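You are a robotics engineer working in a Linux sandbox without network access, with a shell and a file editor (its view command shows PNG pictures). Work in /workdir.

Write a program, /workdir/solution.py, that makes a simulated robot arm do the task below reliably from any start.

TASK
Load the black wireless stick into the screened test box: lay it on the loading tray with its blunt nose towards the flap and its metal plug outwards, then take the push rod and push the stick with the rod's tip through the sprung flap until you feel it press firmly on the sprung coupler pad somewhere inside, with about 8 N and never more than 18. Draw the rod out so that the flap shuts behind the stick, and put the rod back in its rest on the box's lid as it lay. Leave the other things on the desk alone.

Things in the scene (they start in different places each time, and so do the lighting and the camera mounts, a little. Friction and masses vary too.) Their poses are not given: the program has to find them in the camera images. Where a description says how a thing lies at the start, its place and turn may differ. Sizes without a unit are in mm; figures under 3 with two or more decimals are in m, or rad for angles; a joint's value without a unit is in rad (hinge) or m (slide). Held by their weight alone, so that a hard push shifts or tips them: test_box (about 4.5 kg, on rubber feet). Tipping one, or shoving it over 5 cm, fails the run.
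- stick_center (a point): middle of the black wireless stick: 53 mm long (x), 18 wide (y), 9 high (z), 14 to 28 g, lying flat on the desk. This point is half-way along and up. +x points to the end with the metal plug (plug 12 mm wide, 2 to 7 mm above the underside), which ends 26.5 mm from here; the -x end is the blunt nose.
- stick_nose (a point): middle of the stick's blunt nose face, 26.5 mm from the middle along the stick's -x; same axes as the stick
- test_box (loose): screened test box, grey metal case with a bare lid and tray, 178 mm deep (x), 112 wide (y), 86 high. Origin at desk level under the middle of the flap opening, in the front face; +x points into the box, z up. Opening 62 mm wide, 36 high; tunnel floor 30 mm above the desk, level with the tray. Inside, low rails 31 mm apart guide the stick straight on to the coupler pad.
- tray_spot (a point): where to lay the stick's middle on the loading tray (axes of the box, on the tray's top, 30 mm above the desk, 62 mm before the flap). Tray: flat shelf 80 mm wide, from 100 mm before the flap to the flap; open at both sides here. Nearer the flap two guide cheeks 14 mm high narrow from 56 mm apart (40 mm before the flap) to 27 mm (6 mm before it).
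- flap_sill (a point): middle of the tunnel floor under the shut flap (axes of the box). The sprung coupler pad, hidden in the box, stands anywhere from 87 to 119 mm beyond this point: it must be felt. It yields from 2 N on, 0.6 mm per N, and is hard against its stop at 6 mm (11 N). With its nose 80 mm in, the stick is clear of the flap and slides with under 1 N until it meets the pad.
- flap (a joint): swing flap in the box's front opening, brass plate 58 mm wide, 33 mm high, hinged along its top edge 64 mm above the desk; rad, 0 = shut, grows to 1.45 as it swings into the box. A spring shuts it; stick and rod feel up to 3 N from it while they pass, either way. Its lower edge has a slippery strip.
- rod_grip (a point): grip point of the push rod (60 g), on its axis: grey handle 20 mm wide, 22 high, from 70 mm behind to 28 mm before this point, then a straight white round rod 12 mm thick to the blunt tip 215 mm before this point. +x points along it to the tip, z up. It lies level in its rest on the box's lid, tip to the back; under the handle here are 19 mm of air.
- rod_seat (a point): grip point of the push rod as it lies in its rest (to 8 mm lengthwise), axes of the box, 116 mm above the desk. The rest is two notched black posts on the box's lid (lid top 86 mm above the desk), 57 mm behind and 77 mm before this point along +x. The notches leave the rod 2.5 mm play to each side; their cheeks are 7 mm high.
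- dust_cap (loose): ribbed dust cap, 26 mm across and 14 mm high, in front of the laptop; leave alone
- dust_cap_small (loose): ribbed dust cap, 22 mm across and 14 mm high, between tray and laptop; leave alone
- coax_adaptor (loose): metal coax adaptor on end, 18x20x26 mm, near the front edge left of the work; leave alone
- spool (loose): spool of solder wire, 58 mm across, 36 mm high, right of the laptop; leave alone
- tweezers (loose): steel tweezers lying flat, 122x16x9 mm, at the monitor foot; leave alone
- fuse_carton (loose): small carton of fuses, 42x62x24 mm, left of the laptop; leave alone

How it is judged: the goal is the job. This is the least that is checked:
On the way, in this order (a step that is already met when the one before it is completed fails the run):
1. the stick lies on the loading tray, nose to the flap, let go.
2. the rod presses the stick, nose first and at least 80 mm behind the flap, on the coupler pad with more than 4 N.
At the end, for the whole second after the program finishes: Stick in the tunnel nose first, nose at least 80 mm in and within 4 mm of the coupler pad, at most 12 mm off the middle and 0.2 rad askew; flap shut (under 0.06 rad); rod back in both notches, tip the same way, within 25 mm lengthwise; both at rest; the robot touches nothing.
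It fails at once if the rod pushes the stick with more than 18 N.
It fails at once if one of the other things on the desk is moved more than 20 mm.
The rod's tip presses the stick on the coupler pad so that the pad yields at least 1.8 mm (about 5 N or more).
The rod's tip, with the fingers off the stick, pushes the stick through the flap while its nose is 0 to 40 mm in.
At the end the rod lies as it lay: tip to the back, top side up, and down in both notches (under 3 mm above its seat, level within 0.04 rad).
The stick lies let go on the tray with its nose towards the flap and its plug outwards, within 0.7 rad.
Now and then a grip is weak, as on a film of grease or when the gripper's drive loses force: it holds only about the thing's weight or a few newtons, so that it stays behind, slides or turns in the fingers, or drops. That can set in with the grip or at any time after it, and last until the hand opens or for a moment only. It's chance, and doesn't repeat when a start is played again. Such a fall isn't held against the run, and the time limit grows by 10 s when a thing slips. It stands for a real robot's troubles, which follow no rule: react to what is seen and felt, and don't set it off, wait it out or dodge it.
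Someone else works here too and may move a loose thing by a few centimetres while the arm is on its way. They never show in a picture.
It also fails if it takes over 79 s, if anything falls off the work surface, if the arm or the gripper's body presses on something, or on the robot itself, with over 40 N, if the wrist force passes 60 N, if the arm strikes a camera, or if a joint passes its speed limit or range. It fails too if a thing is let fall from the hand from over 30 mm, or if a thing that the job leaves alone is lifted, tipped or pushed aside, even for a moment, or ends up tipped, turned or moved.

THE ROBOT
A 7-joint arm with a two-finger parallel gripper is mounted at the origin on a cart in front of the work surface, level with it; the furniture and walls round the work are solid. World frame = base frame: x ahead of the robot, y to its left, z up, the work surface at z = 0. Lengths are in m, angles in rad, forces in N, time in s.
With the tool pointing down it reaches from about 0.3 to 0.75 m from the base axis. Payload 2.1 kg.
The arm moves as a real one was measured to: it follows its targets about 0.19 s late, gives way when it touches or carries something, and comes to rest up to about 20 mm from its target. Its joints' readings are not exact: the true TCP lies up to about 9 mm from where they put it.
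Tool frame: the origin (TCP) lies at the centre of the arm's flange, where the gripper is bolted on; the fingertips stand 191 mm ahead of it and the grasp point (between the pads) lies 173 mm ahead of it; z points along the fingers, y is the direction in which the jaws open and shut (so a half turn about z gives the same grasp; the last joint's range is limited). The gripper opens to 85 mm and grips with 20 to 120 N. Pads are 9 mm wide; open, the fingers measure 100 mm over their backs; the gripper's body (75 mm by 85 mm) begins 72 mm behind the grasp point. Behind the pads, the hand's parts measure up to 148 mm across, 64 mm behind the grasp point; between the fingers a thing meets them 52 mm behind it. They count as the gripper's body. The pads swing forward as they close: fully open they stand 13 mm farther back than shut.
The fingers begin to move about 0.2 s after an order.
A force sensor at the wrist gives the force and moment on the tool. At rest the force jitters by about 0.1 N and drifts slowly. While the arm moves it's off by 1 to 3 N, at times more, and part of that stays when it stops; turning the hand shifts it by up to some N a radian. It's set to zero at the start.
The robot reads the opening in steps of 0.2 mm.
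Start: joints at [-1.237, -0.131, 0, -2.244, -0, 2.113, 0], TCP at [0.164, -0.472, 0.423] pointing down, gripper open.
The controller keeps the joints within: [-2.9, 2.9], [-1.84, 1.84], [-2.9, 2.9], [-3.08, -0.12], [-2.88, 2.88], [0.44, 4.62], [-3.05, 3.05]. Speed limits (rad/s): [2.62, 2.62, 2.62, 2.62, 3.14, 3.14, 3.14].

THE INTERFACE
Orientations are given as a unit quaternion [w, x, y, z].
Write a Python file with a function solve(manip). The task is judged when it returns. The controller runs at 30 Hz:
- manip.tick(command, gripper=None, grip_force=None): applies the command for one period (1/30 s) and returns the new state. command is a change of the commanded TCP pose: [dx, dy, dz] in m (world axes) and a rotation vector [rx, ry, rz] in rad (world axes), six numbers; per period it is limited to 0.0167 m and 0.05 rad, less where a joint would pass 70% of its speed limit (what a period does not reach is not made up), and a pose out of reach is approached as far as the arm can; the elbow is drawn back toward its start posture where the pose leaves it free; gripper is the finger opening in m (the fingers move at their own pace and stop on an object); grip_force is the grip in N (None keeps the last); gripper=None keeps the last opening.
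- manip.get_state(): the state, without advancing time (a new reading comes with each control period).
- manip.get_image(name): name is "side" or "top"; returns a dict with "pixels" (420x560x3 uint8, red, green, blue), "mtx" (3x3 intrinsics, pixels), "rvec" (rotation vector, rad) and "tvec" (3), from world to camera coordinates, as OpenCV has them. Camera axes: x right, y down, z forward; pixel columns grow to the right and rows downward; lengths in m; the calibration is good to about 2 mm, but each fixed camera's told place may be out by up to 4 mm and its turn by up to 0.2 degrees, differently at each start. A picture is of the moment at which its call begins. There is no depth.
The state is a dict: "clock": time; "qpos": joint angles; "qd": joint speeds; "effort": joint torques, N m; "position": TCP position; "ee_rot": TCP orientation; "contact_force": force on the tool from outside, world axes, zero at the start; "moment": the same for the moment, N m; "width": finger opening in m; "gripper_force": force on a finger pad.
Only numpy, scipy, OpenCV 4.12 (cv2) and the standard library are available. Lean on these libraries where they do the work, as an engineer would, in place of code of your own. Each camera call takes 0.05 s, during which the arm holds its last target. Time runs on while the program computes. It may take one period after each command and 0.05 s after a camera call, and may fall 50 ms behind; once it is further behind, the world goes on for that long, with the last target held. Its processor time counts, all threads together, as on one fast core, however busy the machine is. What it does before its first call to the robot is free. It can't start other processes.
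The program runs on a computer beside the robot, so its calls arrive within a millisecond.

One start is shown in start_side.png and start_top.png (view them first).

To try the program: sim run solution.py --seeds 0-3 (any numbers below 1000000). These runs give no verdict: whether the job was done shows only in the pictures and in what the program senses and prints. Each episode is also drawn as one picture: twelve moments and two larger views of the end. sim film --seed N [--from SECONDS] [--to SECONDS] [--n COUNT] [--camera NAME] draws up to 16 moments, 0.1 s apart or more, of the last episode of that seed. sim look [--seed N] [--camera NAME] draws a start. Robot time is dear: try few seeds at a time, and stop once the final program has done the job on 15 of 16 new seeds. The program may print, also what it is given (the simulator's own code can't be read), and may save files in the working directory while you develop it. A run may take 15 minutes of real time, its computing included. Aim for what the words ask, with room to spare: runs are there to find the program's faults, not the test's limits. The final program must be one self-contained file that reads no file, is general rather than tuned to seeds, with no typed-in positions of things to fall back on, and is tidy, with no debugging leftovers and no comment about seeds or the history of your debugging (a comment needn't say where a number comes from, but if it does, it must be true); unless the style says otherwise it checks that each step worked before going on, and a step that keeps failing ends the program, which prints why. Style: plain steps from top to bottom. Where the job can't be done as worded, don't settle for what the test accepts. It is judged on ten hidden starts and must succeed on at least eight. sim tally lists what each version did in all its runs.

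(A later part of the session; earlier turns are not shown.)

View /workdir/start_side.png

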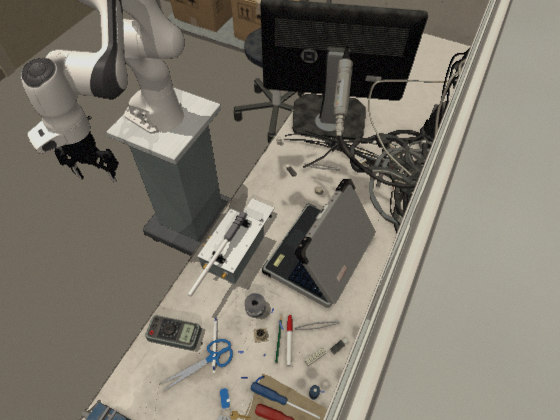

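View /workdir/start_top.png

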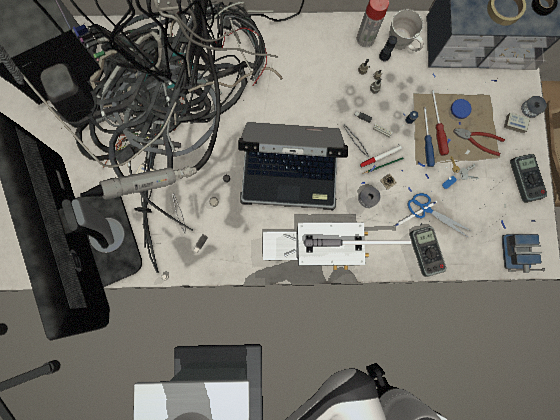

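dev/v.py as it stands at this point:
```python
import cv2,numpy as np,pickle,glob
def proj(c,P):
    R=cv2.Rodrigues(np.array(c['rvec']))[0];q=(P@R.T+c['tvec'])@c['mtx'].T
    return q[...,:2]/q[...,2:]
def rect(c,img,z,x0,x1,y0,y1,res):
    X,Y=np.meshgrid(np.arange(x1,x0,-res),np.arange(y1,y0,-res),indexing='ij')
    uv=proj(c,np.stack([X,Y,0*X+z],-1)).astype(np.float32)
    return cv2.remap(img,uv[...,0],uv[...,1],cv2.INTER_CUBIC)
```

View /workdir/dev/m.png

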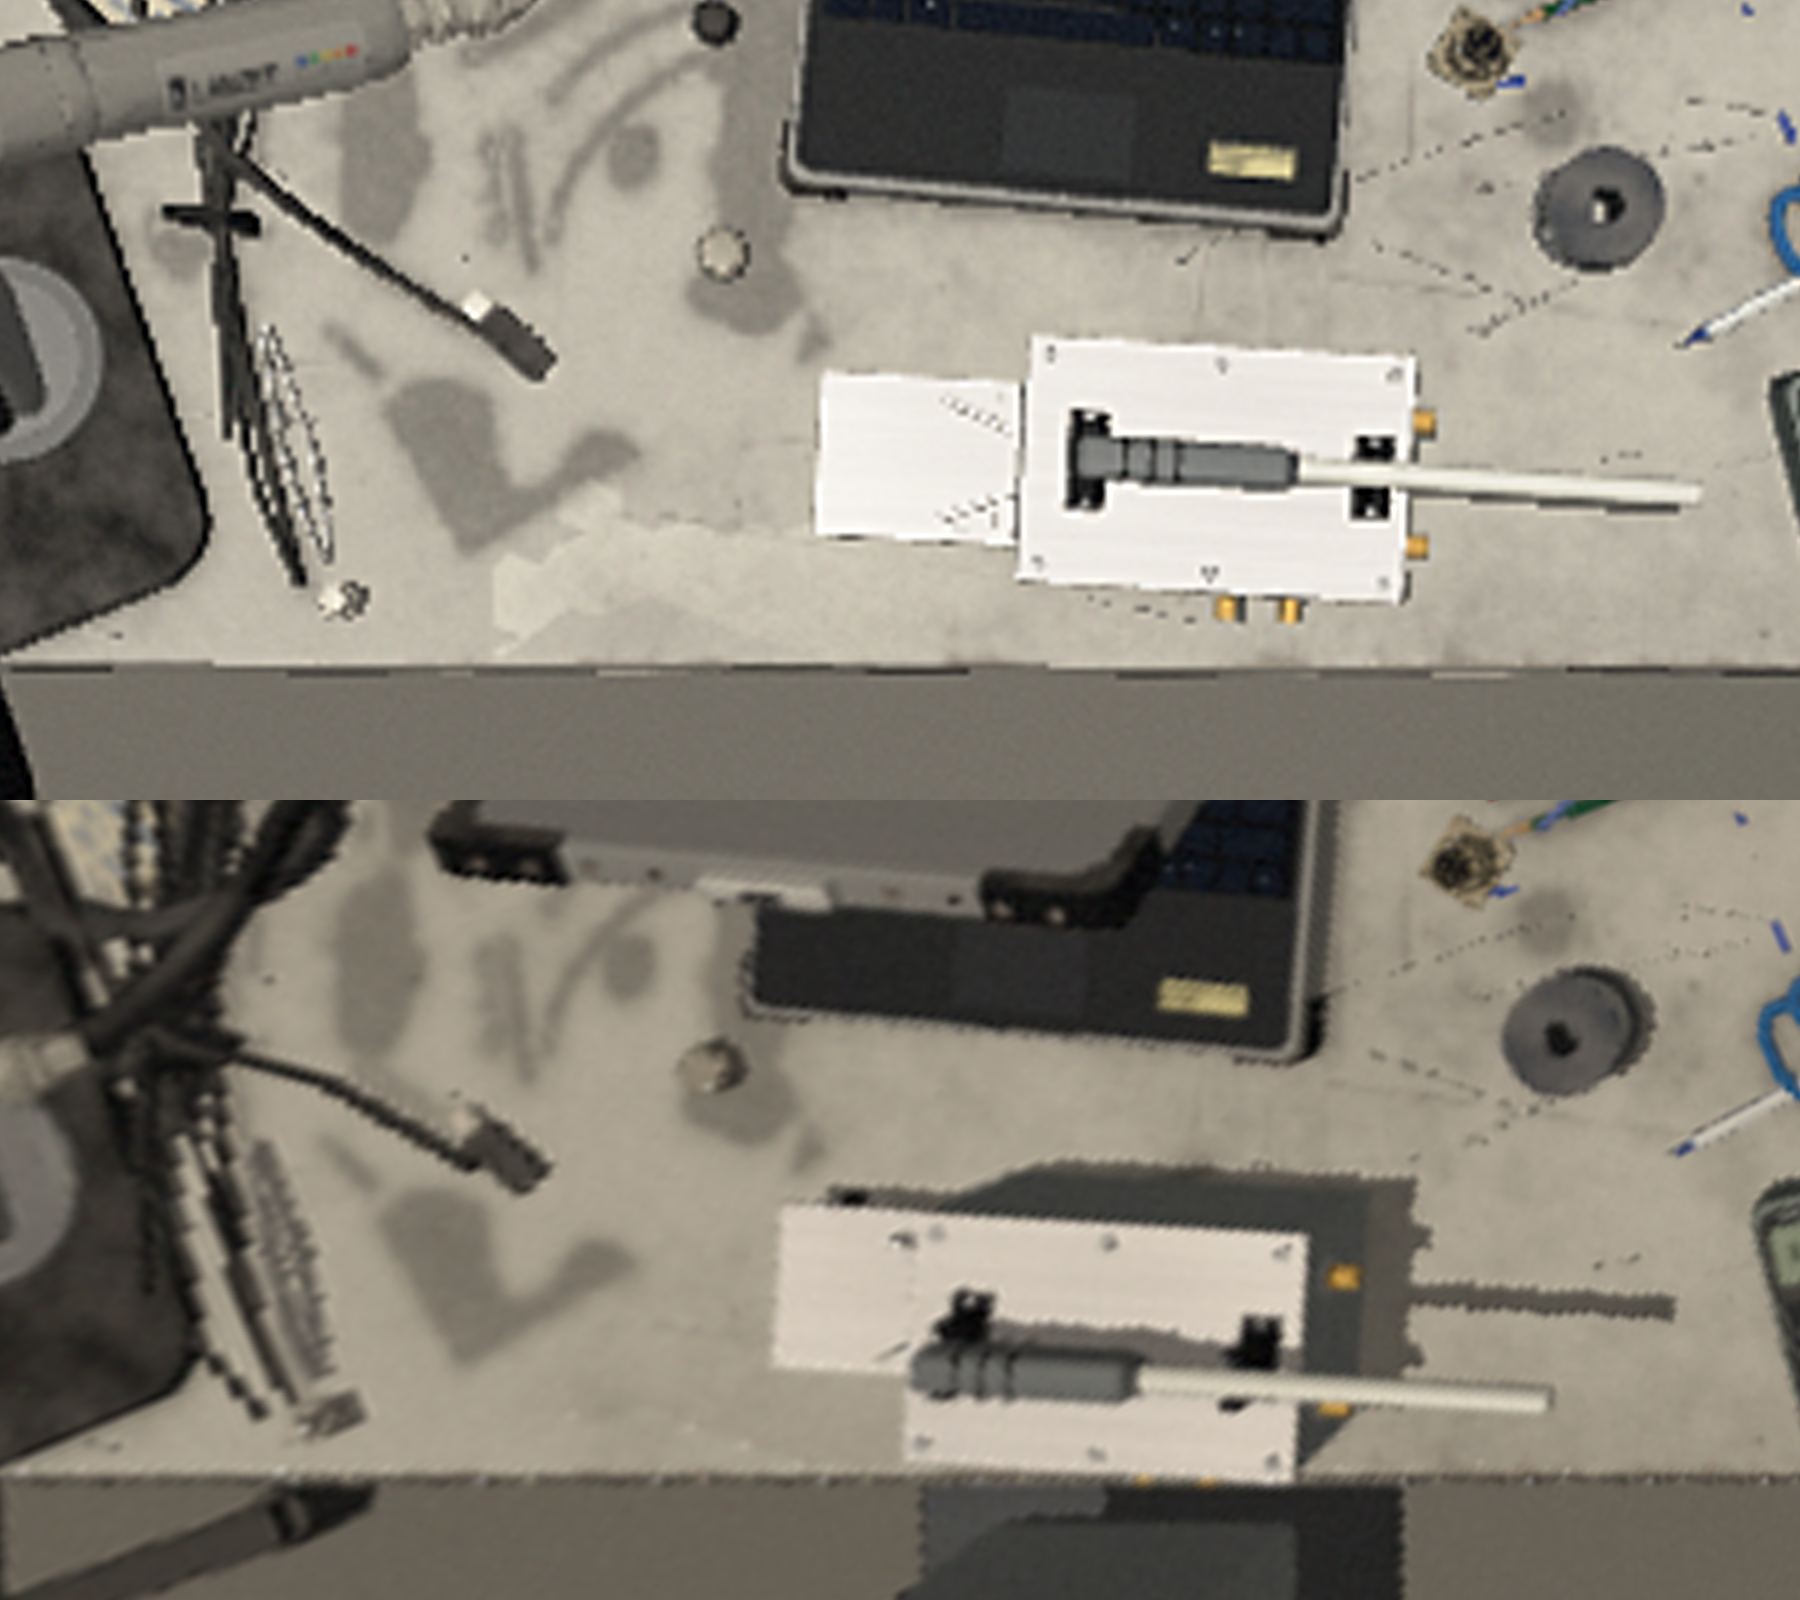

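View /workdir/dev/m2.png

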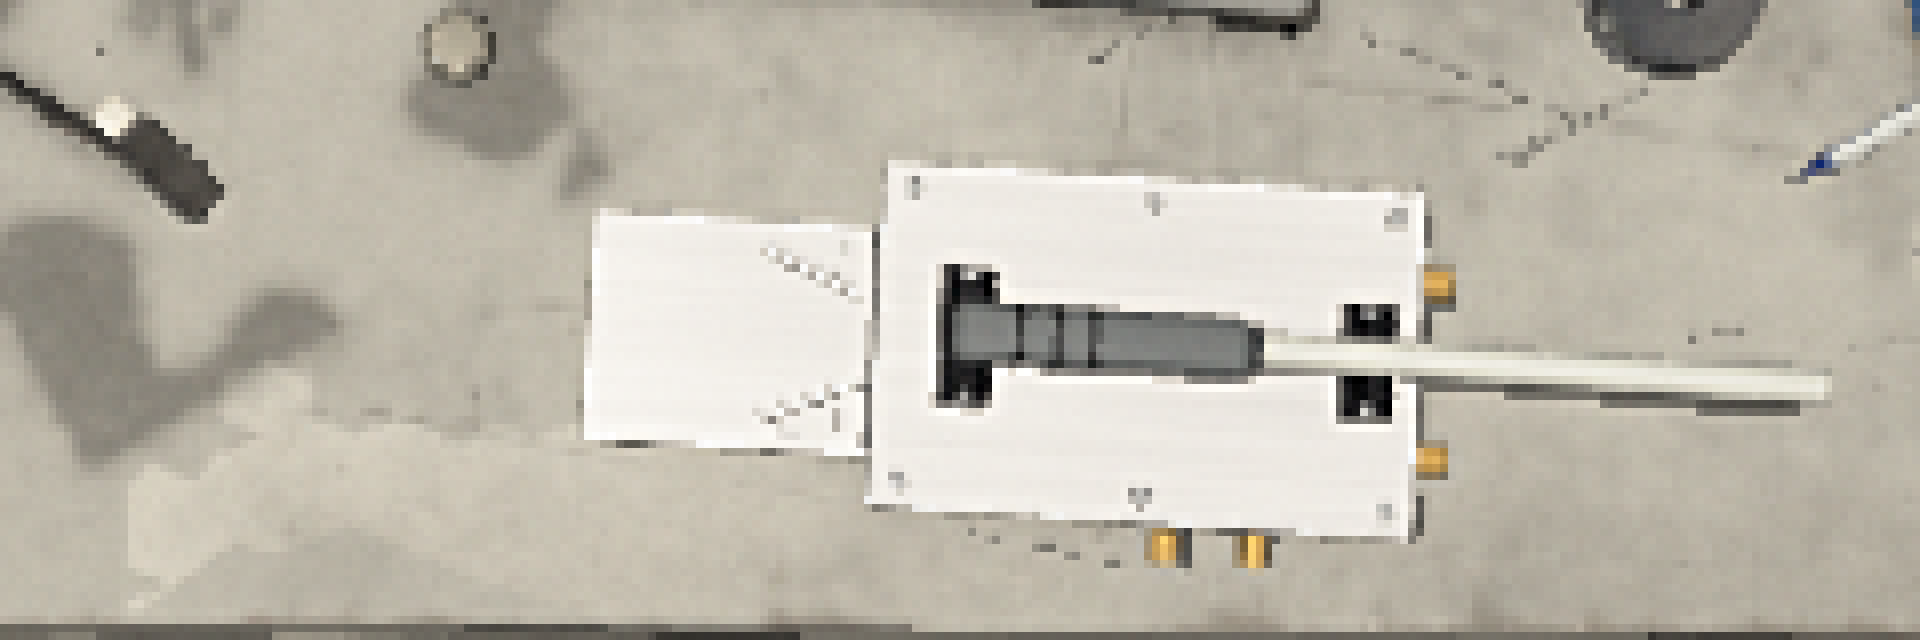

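```bash
cd /workdir; cat > dev/exp1.py <<'E'
import numpy as np, pickle
from scipy.spatial.transform import Rotation as Rot
def solve(manip):
    s=manip.get_state(); L=[]; I=[]
    def rot(s): return Rot.from_quat(s['ee_rot'],scalar_first=True)
    def down(yaw,tilt=0): return Rot.from_euler('z',yaw)*Rot.from_euler('y',tilt)*Rot.from_euler('x',np.pi)
    C={'p':s['position'].copy(),'r':rot(s),'s':s}
    def tick(p,r,g=None):
        s=manip.tick(np.r_[p-C['p'],(r*C['r'].inv()).as_rotvec()],g)
        C.update(p=p,r=r,s=s); L.append(dict(s,cp=p.copy(),cr=r.as_quat())); return s
    def move(p,r,T,g=None,hold=0.8):
        p0,r0=C['p'],C['r']; d=(r*r0.inv()).as_rotvec(); n=int(T*30); p=np.array(p,float)
        for i in range(1,n+1):
            u=i/n;u=u*u*(3-2*u); tick(p0+u*(p-p0),Rot.from_rotvec(u*d)*r0,g)
        for i in range(int(hold*30)): tick(p,r)
    def pic():
        I.append(dict(s=C['s'],top=manip.get_image('top'),side=manip.get_image('side')))
    pic()
    h=-np.pi/2
    move([0.45,-0.2,0.40],down(h),1.8,0.04,0); 
    move([0.49,-0.05,0.26],down(h),1.2,None,1.2); pic()
    move([0.49,-0.05,0.23],down(h),0.6,0.0,1.0); pic()
    for i in range(150):
        s=tick(C['p']+[0,0,-0.0005],C['r'])
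        if i==10: f0=s['contact_force'][2]
        if i>10 and s['contact_force'][2]-f0>12: break
    move(C['p'],C['r'],0.1,None,0.7); pic()
    move(C['p']+[0,0,0.03],C['r'],1.5,None,0.5)
    move([0.49,-0.05,0.25],down(0),1.8,0.04); pic()
    move([0.49,0.05,0.25],down(h,-0.5),1.8,0.085); pic()
    move([0.49,0.05,0.25],down(h),1.0,0.02); pic()
    for d in ([0,-.002,0],[0,-.002,0],[0,-.002,0],[0,.002,0],[0,.002,0],[.002,0,0],[.002,0,0],[-.002,0,0],[-.002,0,0]):
        move(C['p']+d,C['r'],0.1,None,0.5)
    move(C['p']+[0,-0.1,0],C['r'],3,None,0.5)
    move([0.49,-0.15,0.36],down(h),1.0,0.04,0)
    move([0.49,-0.34,0.34],down(h),1.0); pic()
    pickle.dump((L,I),open('/workdir/dev/exp1.pkl','wb'))
E
sim run dev/exp1.py --seeds 0; python3 -c "import matplotlib"
```

```text
seed 0: ran (33.0 s)
  peaks (forces smoothed over 0.04 s; joint_speed as a share of its limit): {'wrist_N': 16.05, 'joint_speed': 0.67}
seed 0 drawn, picture: /workdir/pics/film_3_0.png
1 run
Traceback (most recent call last):
  File "<string>", line 1, in <module>
    import matplotlib
ModuleNotFoundError: No module named 'matplotlib'
```

```bash
cd /workdir; cat >> dev/v.py <<'E'
def plot(t,panels,fn,W=1800,H=220):
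    out=[]
    cols=[(0,0,220),(0,150,0),(220,0,0),(0,0,0),(180,0,180),(0,160,200),(150,150,0)]
    for name,Y in panels:
        Y=np.asarray(Y,float).reshape(len(t),-1);im=np.full((H,W,3),255,np.uint8)
        lo,hi=np.nanmin(Y),np.nanmax(Y);hi+=1e-9
        st=10**np.floor(np.log10((hi-lo)/2.5));st*= 1 if (hi-lo)/st<8 else 2 if (hi-lo)/st<16 else 5
        fy=lambda y:(H-10-(y-lo)/(hi-lo)*(H-25)); fx=lambda x:50+(x-t[0])/(t[-1]-t[0])*(W-60)
        for y in np.arange(np.ceil(lo/st)*st,hi,st):
            cv2.line(im,(50,int(fy(y))),(W,int(fy(y))),(225,225,225));cv2.putText(im,'%g'%round(y,6),(2,int(fy(y))+4),0,0.4,(0,0,0))
        for x in np.arange(np.ceil(t[0]),t[-1],1 if t[-1]-t[0]<40 else 2):
            cv2.line(im,(int(fx(x)),0),(int(fx(x)),H),(225,225,225));cv2.putText(im,'%g'%x,(int(fx(x)),H-1),0,0.4,(0,0,0))
        for k in range(Y.shape[1]):
            cv2.polylines(im,[np.c_[fx(t),fy(Y[:,k])].round().astype(np.int32)],False,cols[k],1,cv2.LINE_AA)
        cv2.putText(im,name,(60,14),0,0.5,(0,0,0));out.append(im)
    cv2.imwrite(fn,np.vstack(out))
E
python3 - <<'E'
import sys;sys.path.insert(0,'dev')
from v import *
from scipy.spatial.transform import Rotation as Rot
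L,I=pickle.load(open('dev/exp1.pkl','rb'))
g=lambda k:np.array([l[k] for l in L]);t=g('clock')
p,cp=g('position'),g('cp');r=Rot.from_quat(g('ee_rot'),scalar_first=True);cr=Rot.from_quat(g('cr'))
d=np.maximum(np.arange(len(t))-6,0)
plot(t,[('cp',cp),('p-cp delayed mm',(p-cp[d])*1e3),('rot err mrad',(r*cr[d].inv()).as_rotvec()*1e3),('F',g('contact_force')),('M',g('moment')),('w',g('width')),('gf',g('gripper_force'))],'dev/m.png')
o=[]
for i in I[1:]:
    s=i['s'];R=Rot.from_quat(s['ee_rot'],scalar_first=True);tip=s['position']+R.apply([0,0,.191]);row=[]
    for n in('top','side'):
        u=proj(i[n],tip);x,y=u.round().astype(int)
        im=cv2.copyMakeBorder(i[n]['pixels'][...,::-1],60,60,60,60,0)[y+15:y+90,x+15:x+105]
        im=cv2.resize(im,None,fx=5,fy=5,interpolation=cv2.INTER_CUBIC)
        cv2.circle(im,(int((u[0]-x+45.5)*5),int((u[1]-y+45.5)*5)),3,(0,0,255),-1);row.append(im)
    o.append(np.vstack(row))
o.append(o[0]*0)
cv2.imwrite('dev/m2.png',np.vstack([np.hstack(o[:4]),np.hstack(o[4:8])]))
E
```

View /workdir/dev/m.png

View /workdir/dev/m2.png

View /workdir/pics/film_3_0.png

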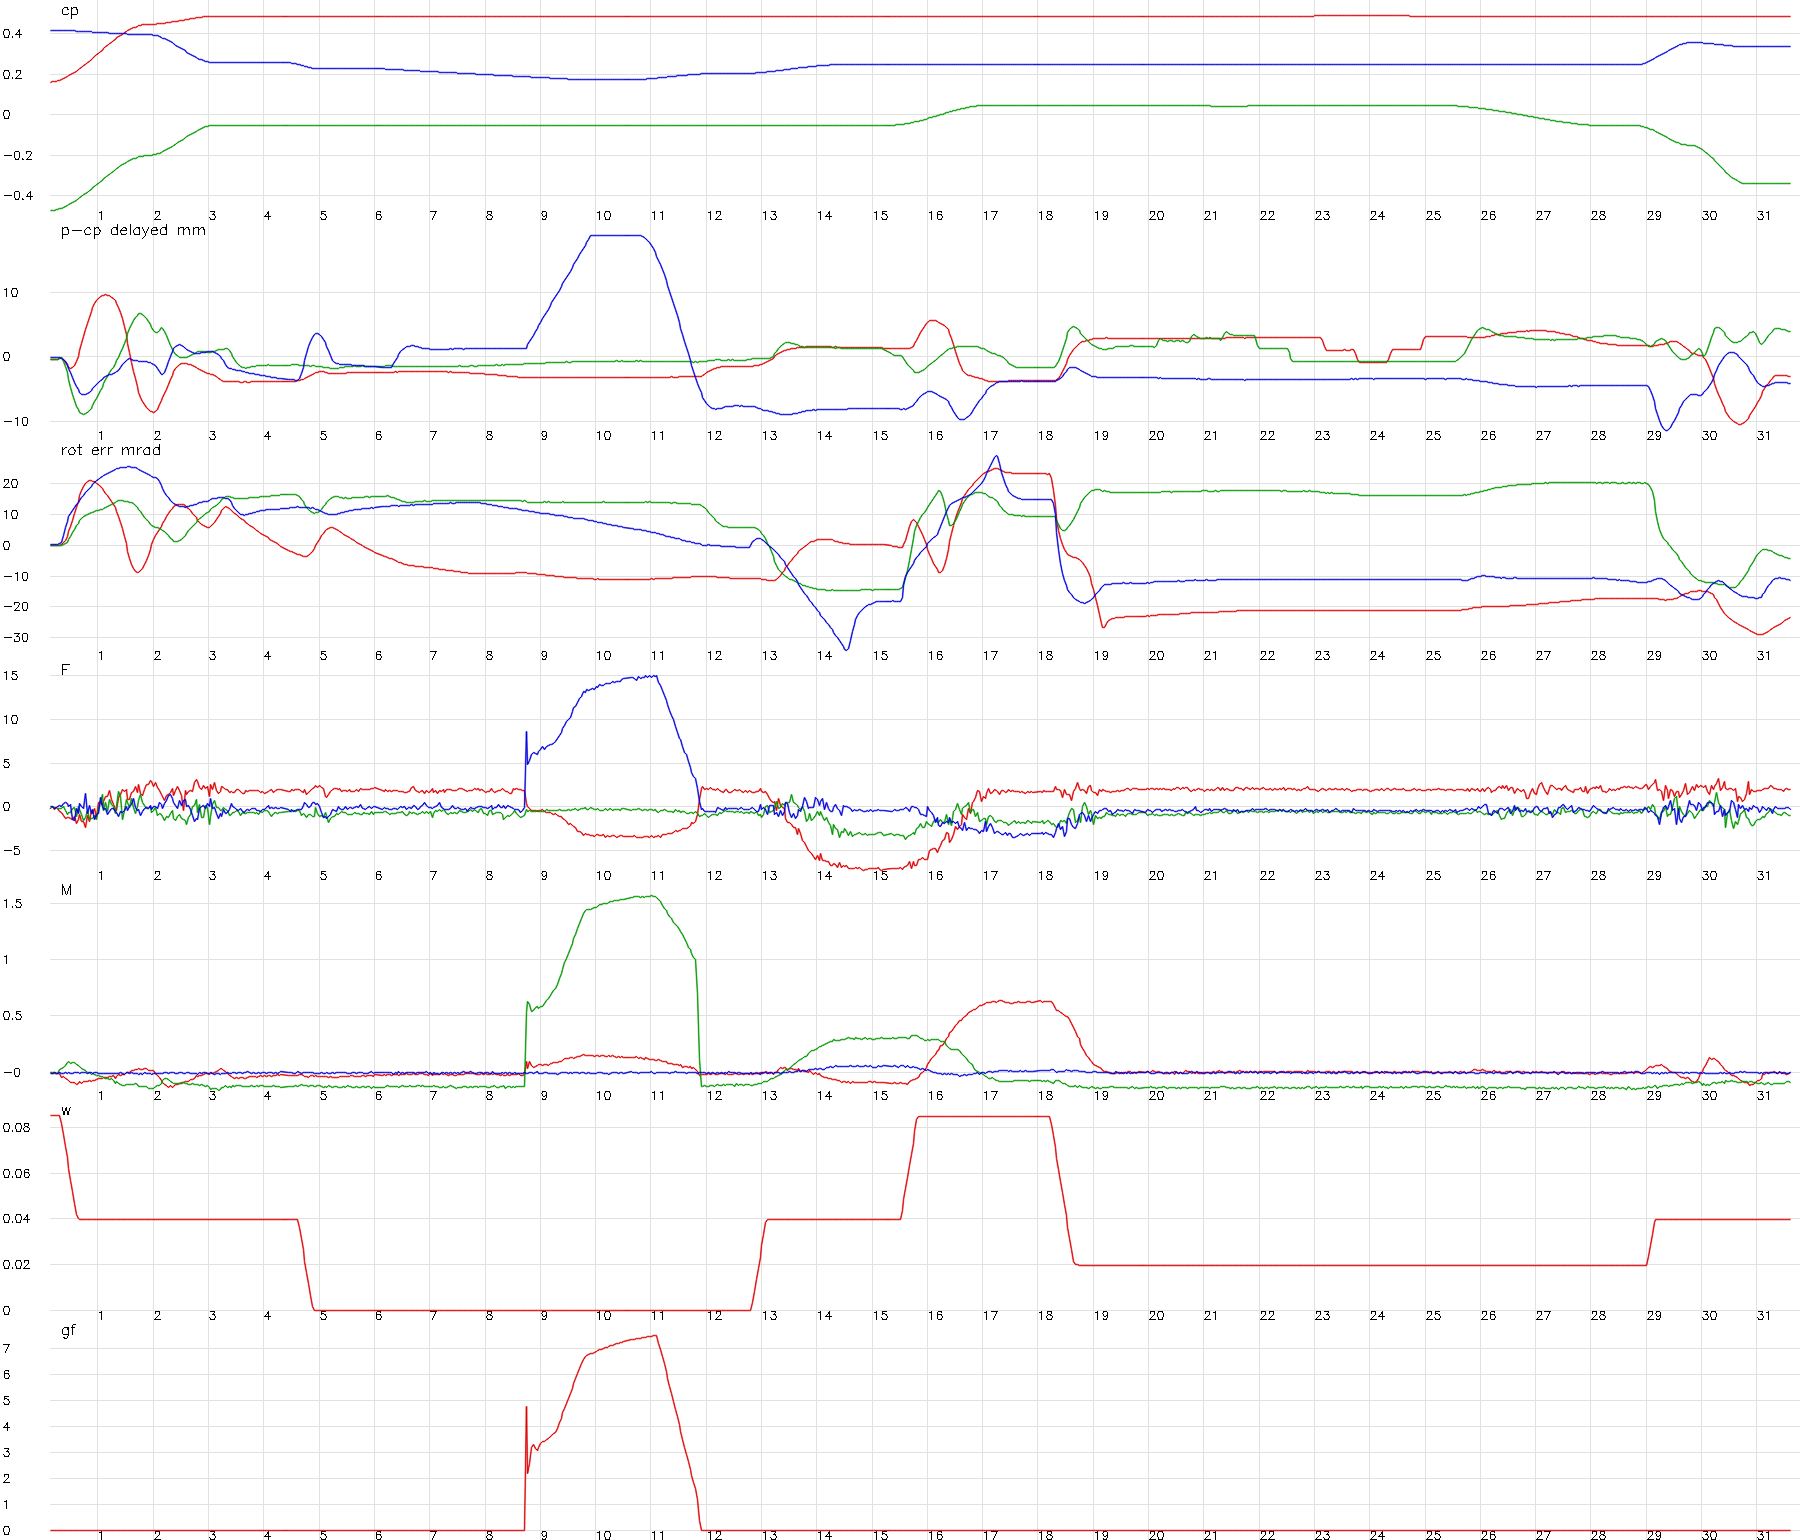

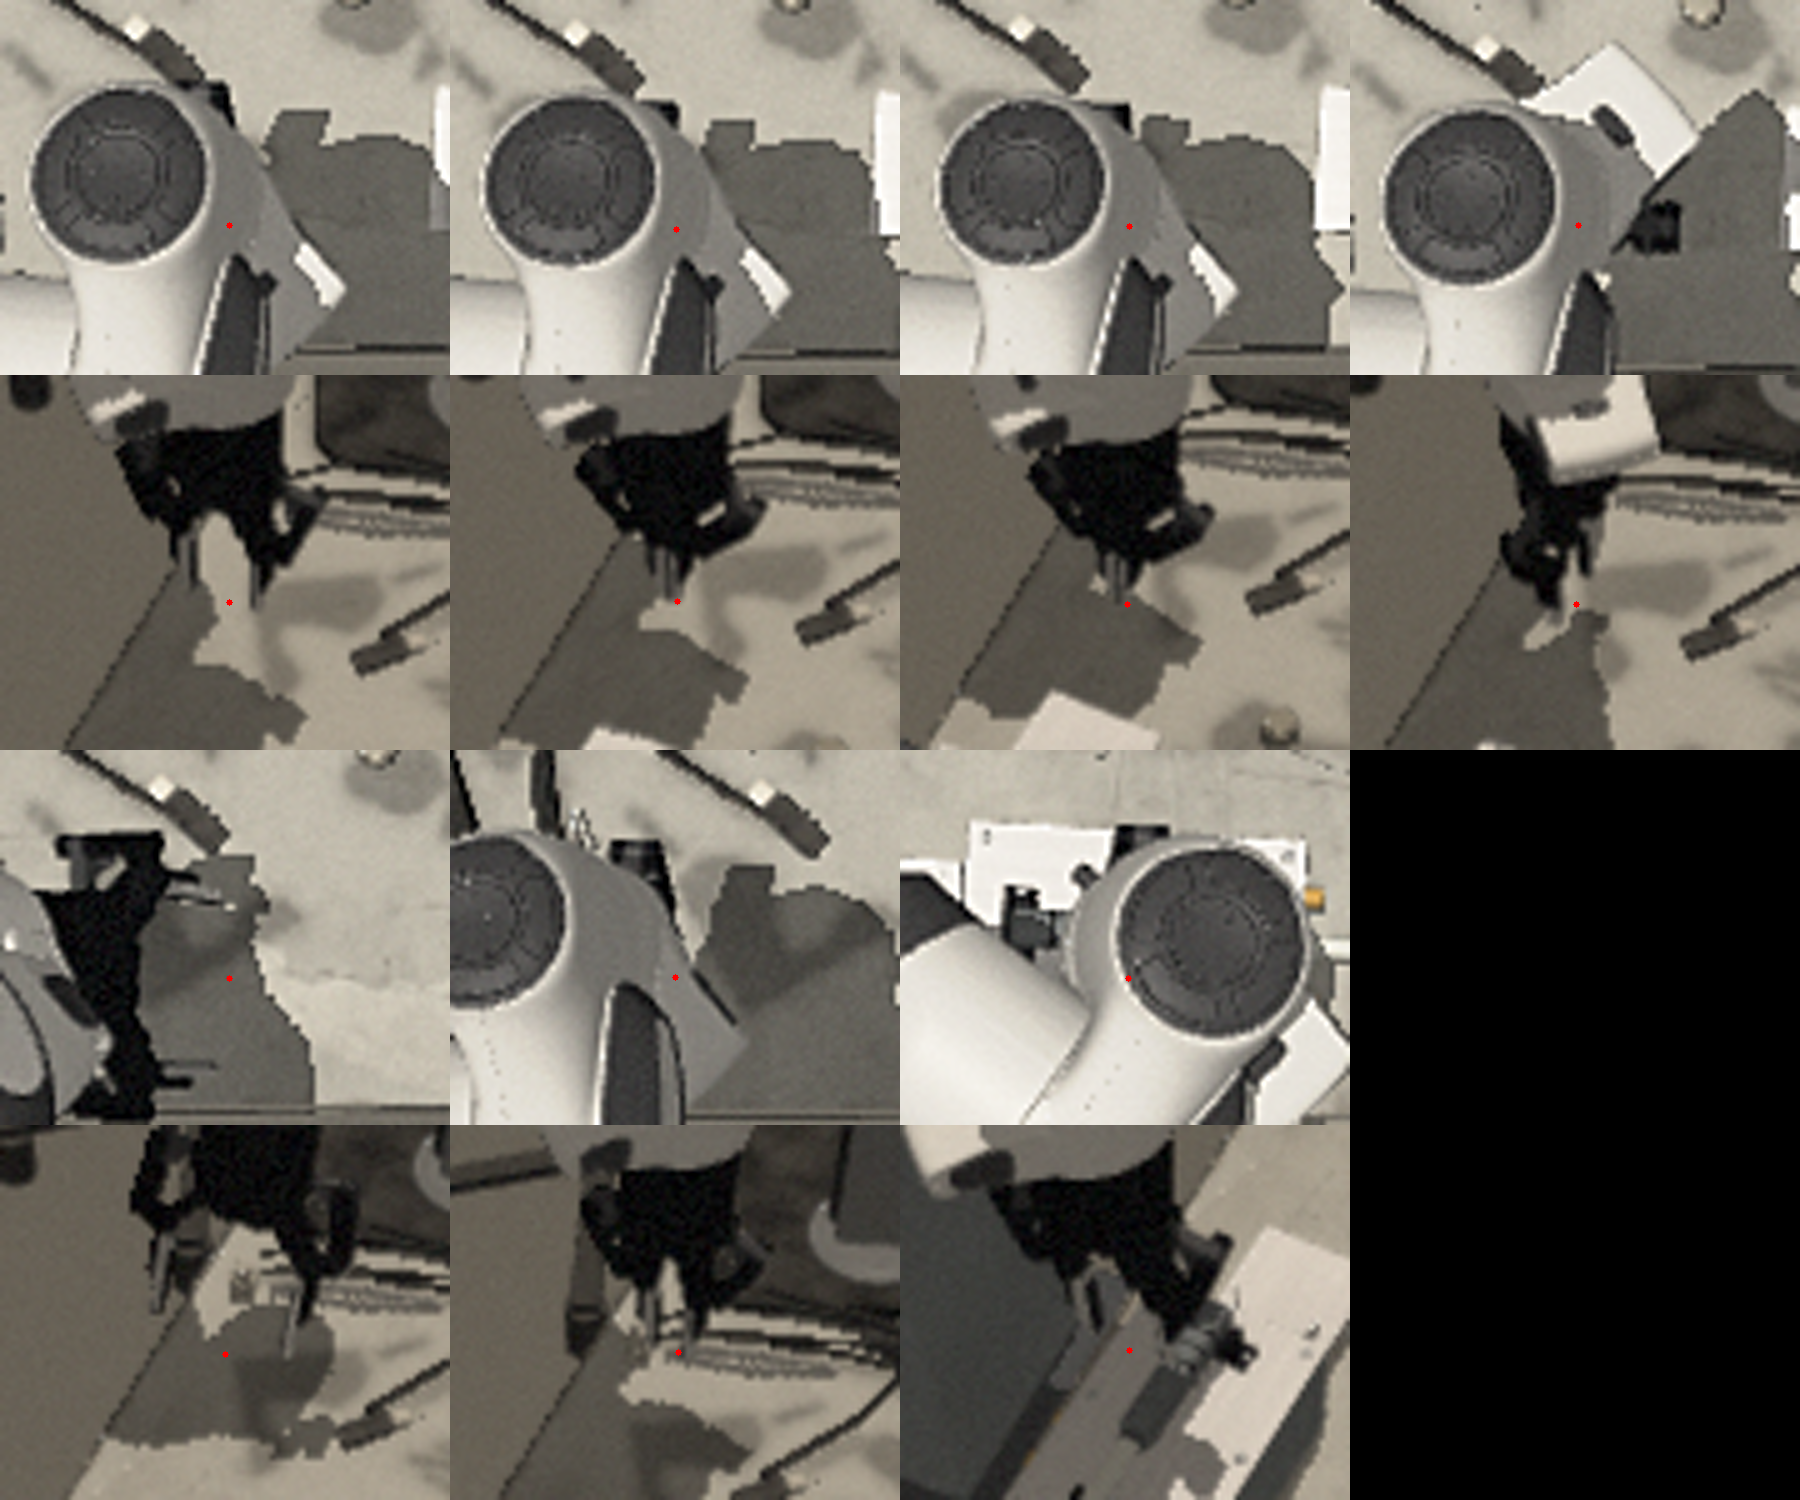

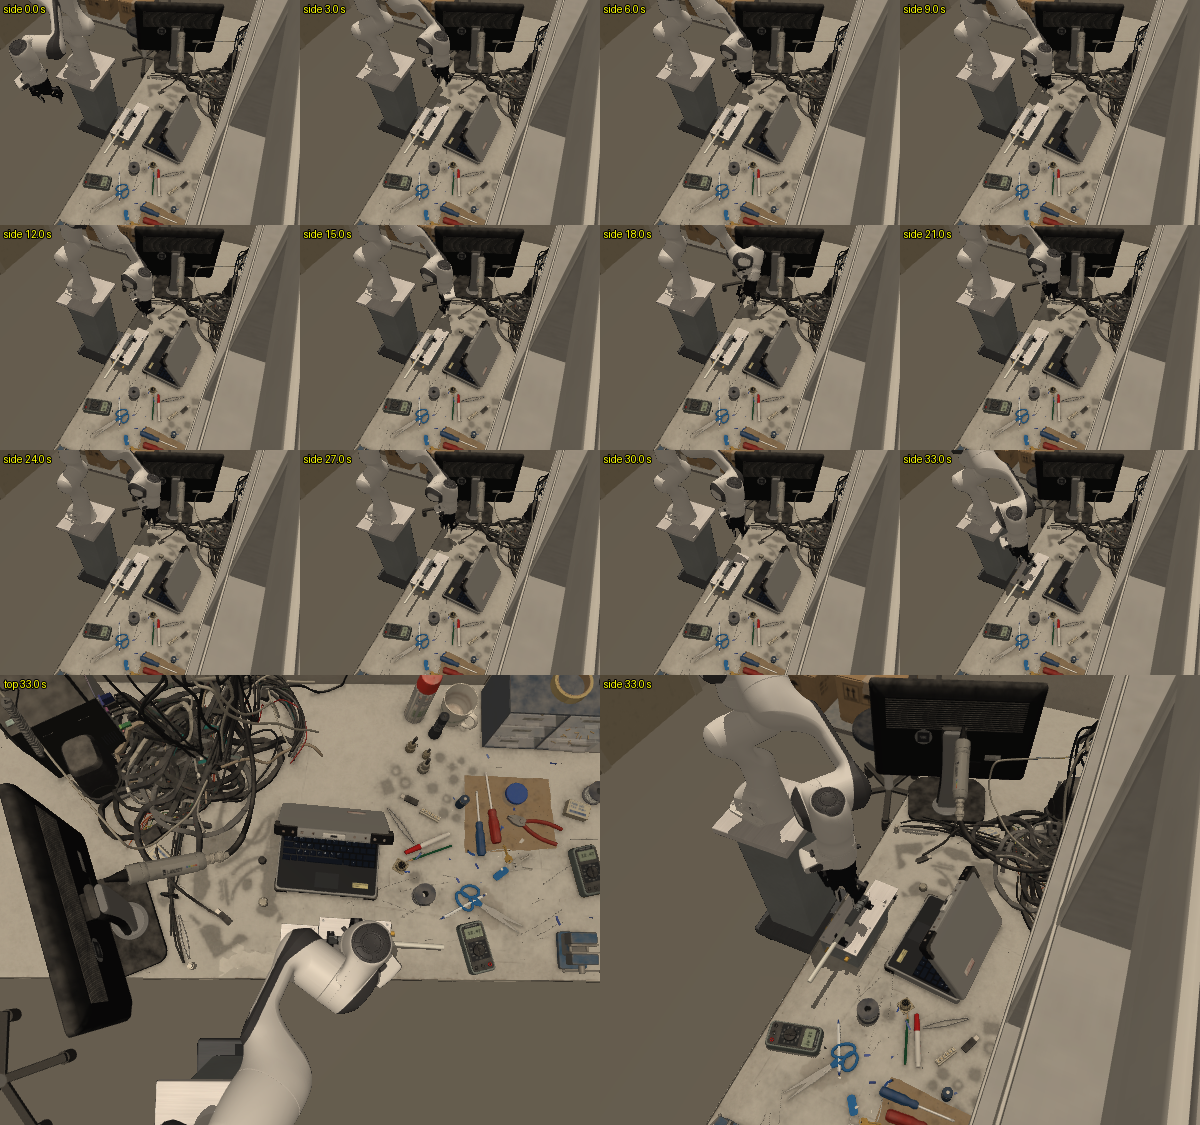

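```bash
cd /workdir; cat >> dev/v.py <<'E'
DH=[(0,.333,0),(0,0,-np.pi/2),(0,.316,np.pi/2),(.0825,0,np.pi/2),(-.0825,.384,-np.pi/2),(0,0,np.pi/2),(.088,.107,np.pi/2)]
def fk(q):
    T=np.eye(4);Z=[];O=[]
    for (a,d,al),t in zip(DH,q):
        ca,sa,c,s=np.cos(al),np.sin(al),np.cos(t),np.sin(t)
        T=T@np.array([[c,-s,0,a],[s*ca,c*ca,-sa,-d*sa],[s*sa,c*sa,ca,d*ca],[0,0,0,1]]);Z.append(T[:3,2]);O.append(T[:3,3])
    Z,O=np.array(Z),np.array(O)
    return T,np.vstack([np.cross(Z,T[:3,3]-O).T,Z.T])
E
python3 - <<'E'
import sys;sys.path.insert(0,'dev')
from v import *
from scipy.spatial.transform import Rotation as Rot
np.set_printoptions(precision=4,suppress=True,linewidth=200)
L,I=pickle.load(open('dev/exp1.pkl','rb'))
g=lambda k:np.array([l[k] for l in L]);t=g('clock')
p,cp,q,qd=g('position'),g('cp'),g('qpos'),g('qd');r=Rot.from_quat(g('ee_rot'),scalar_first=True);cr=Rot.from_quat(g('cr'))
for i in (0,100,500): print(fk(q[i])[0][:3,3]-p[i],(Rot.from_matrix(fk(q[i])[0][:3,:3])*r[i].inv()).as_rotvec())
print('touch z',p[(t>9)&(t<10)][:,2].mean()-.191)
E=np.c_[cp-p,(cr*r.inv()).as_rotvec()]
for i in range(len(t)):
    if 4.2<t[i]<5.5 or 8.6<t[i]<9: print('%.2f'%t[i],cp[i,2].round(4),p[i,2].round(4),L[i]['contact_force'],L[i]['width'])
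dq=np.array([np.linalg.pinv(fk(a)[1])@e for a,e in zip(q,E)])
plot(t,[('j%d err, .19qd'%(j+1),np.c_[dq[:,j]-.19*qd[:,j],np.clip(.19*qd[:,j],-.03,.03)]*1e3) for j in range(7)],'dev/m.png')
E
```

View /workdir/dev/m.png

```text
[ 0. -0.  0.] [-0.  0.  0.]
[ 0. -0.  0.] [-0.  0.  0.]
[-0.  0.  0.] [-0.  0.  0.]
touch z 0.0038577747738884893
4.23 0.26 0.2567 [ 2.0535 -0.6647 -0.0992] 0.040015
4.27 0.26 0.2568 [ 2.0452 -0.6225 -0.103 ] 0.040015
4.30 0.26 0.2567 [ 2.0288 -0.5372 -0.0384] 0.040015
4.43 0.2597 0.2566 [ 1.8083 -0.4286 -0.2589] 0.040015
4.47 0.259 0.2565 [ 1.8552 -0.479  -0.5027] 0.040015
4.50 0.2578 0.2565 [ 2.0579 -0.5183 -0.207 ] 0.040015
4.53 0.2562 0.2565 [ 1.9018 -0.3905 -0.4463] 0.040015
4.57 0.2543 0.2565 [ 2.0405 -0.5305 -0.3454] 0.040015
4.60 0.2522 0.2565 [ 2.0593 -0.3837 -0.2676] 0.040015
4.63 0.2499 0.2565 [ 1.9905 -0.4128 -0.22  ] 0.036391
4.67 0.2475 0.2565 [ 1.8128 -0.9828 -0.2869] 0.031559000000000004
4.70 0.245 0.2563 [ 1.6802 -0.7414  0.2668] 0.026576000000000002
4.73 0.2425 0.2558 [ 2.0904 -0.8621  0.5251] 0.021593
4.77 0.2401 0.255 [ 1.4505 -1.2142  0.3392] 0.01661
4.80 0.2378 0.2539 [ 1.73   -0.8173  0.0395] 0.011627
4.83 0.2357 0.2524 [ 1.9695 -0.7694  0.1345] 0.006644000000000001
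4.87 0.2338 0.2506 [ 2.1292 -1.0309  0.5453] 0.0016610000000000001
4.90 0.2322 0.2485 [ 2.3188 -0.994   0.5093] 0.000151
4.93 0.231 0.2462 [2.5013 0.025  0.3735] 0.0
4.97 0.2303 0.2438 [ 2.2334 -0.7354  0.4234] 0.0
5.00 0.23 0.2413 [ 2.4569 -1.0989  0.0557] 0.0
5.03 0.23 0.2389 [ 2.2754 -0.9268 -0.5555] 0.0
5.07 0.23 0.2366 [ 2.1953 -1.2169 -1.114 ] 0.0
5.10 0.23 0.2345 [ 1.2797 -0.6002 -1.0754] 0.0
5.13 0.23 0.2327 [ 1.1831 -0.9877 -1.2521] 0.0
5.17 0.23 0.2313 [ 1.4664 -1.6922 -1.0034] 0.0
5.20 0.23 0.2303 [ 1.8314 -1.245  -0.8133] 0.0
5.23 0.23 0.2296 [ 2.0713 -1.0807 -0.283 ] 0.0
5.27 0.23 0.2291 [ 2.194  -1.0933 -0.3051] 0.0
5.30 0.23 0.229 [ 2.1252 -0.692  -0.4308] 0.0
5.33 0.23 0.229 [ 1.9994 -0.7879  0.1275] 0.0
5.37 0.23 0.2289 [ 2.1223 -0.6673 -0.0835] 0.0
5.40 0.23 0.2289 [ 1.8452 -0.451  -0.2033] 0.0
5.43 0.23 0.229 [ 1.9549 -0.5712 -0.2274] 0.0
5.47 0.23 0.2289 [ 1.9169 -0.6435  0.0627] 0.0
8.63 0.192 0.1964 [ 2.0665 -1.1723 -0.5604] 0.0
8.67 0.1915 0.1959 [ 1.9079 -1.0627 -0.3877] 0.0
8.70 0.191 0.1954 [ 1.9696 -0.9375  0.029 ] 0.0
8.73 0.1905 0.1949 [ 0.4125 -0.2419  8.7033] 0.0
8.77 0.19 0.195 [ 0.1363 -0.512   4.8966] -0.0
8.80 0.1895 0.1949 [-0.1362 -0.376   5.4105] -0.0
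8.83 0.189 0.195 [-0.3196 -0.4261  6.1001] -0.0
8.87 0.1885 0.1949 [-0.3351 -0.4177  6.2458] -0.0
8.90 0.188 0.1949 [-0.3807 -0.4506  6.1101] -0.0
8.93 0.1875 0.1949 [-0.4882 -0.3907  6.0863] -0.0
8.97 0.187 0.195 [-0.3794 -0.4952  6.435 ] -0.0
```

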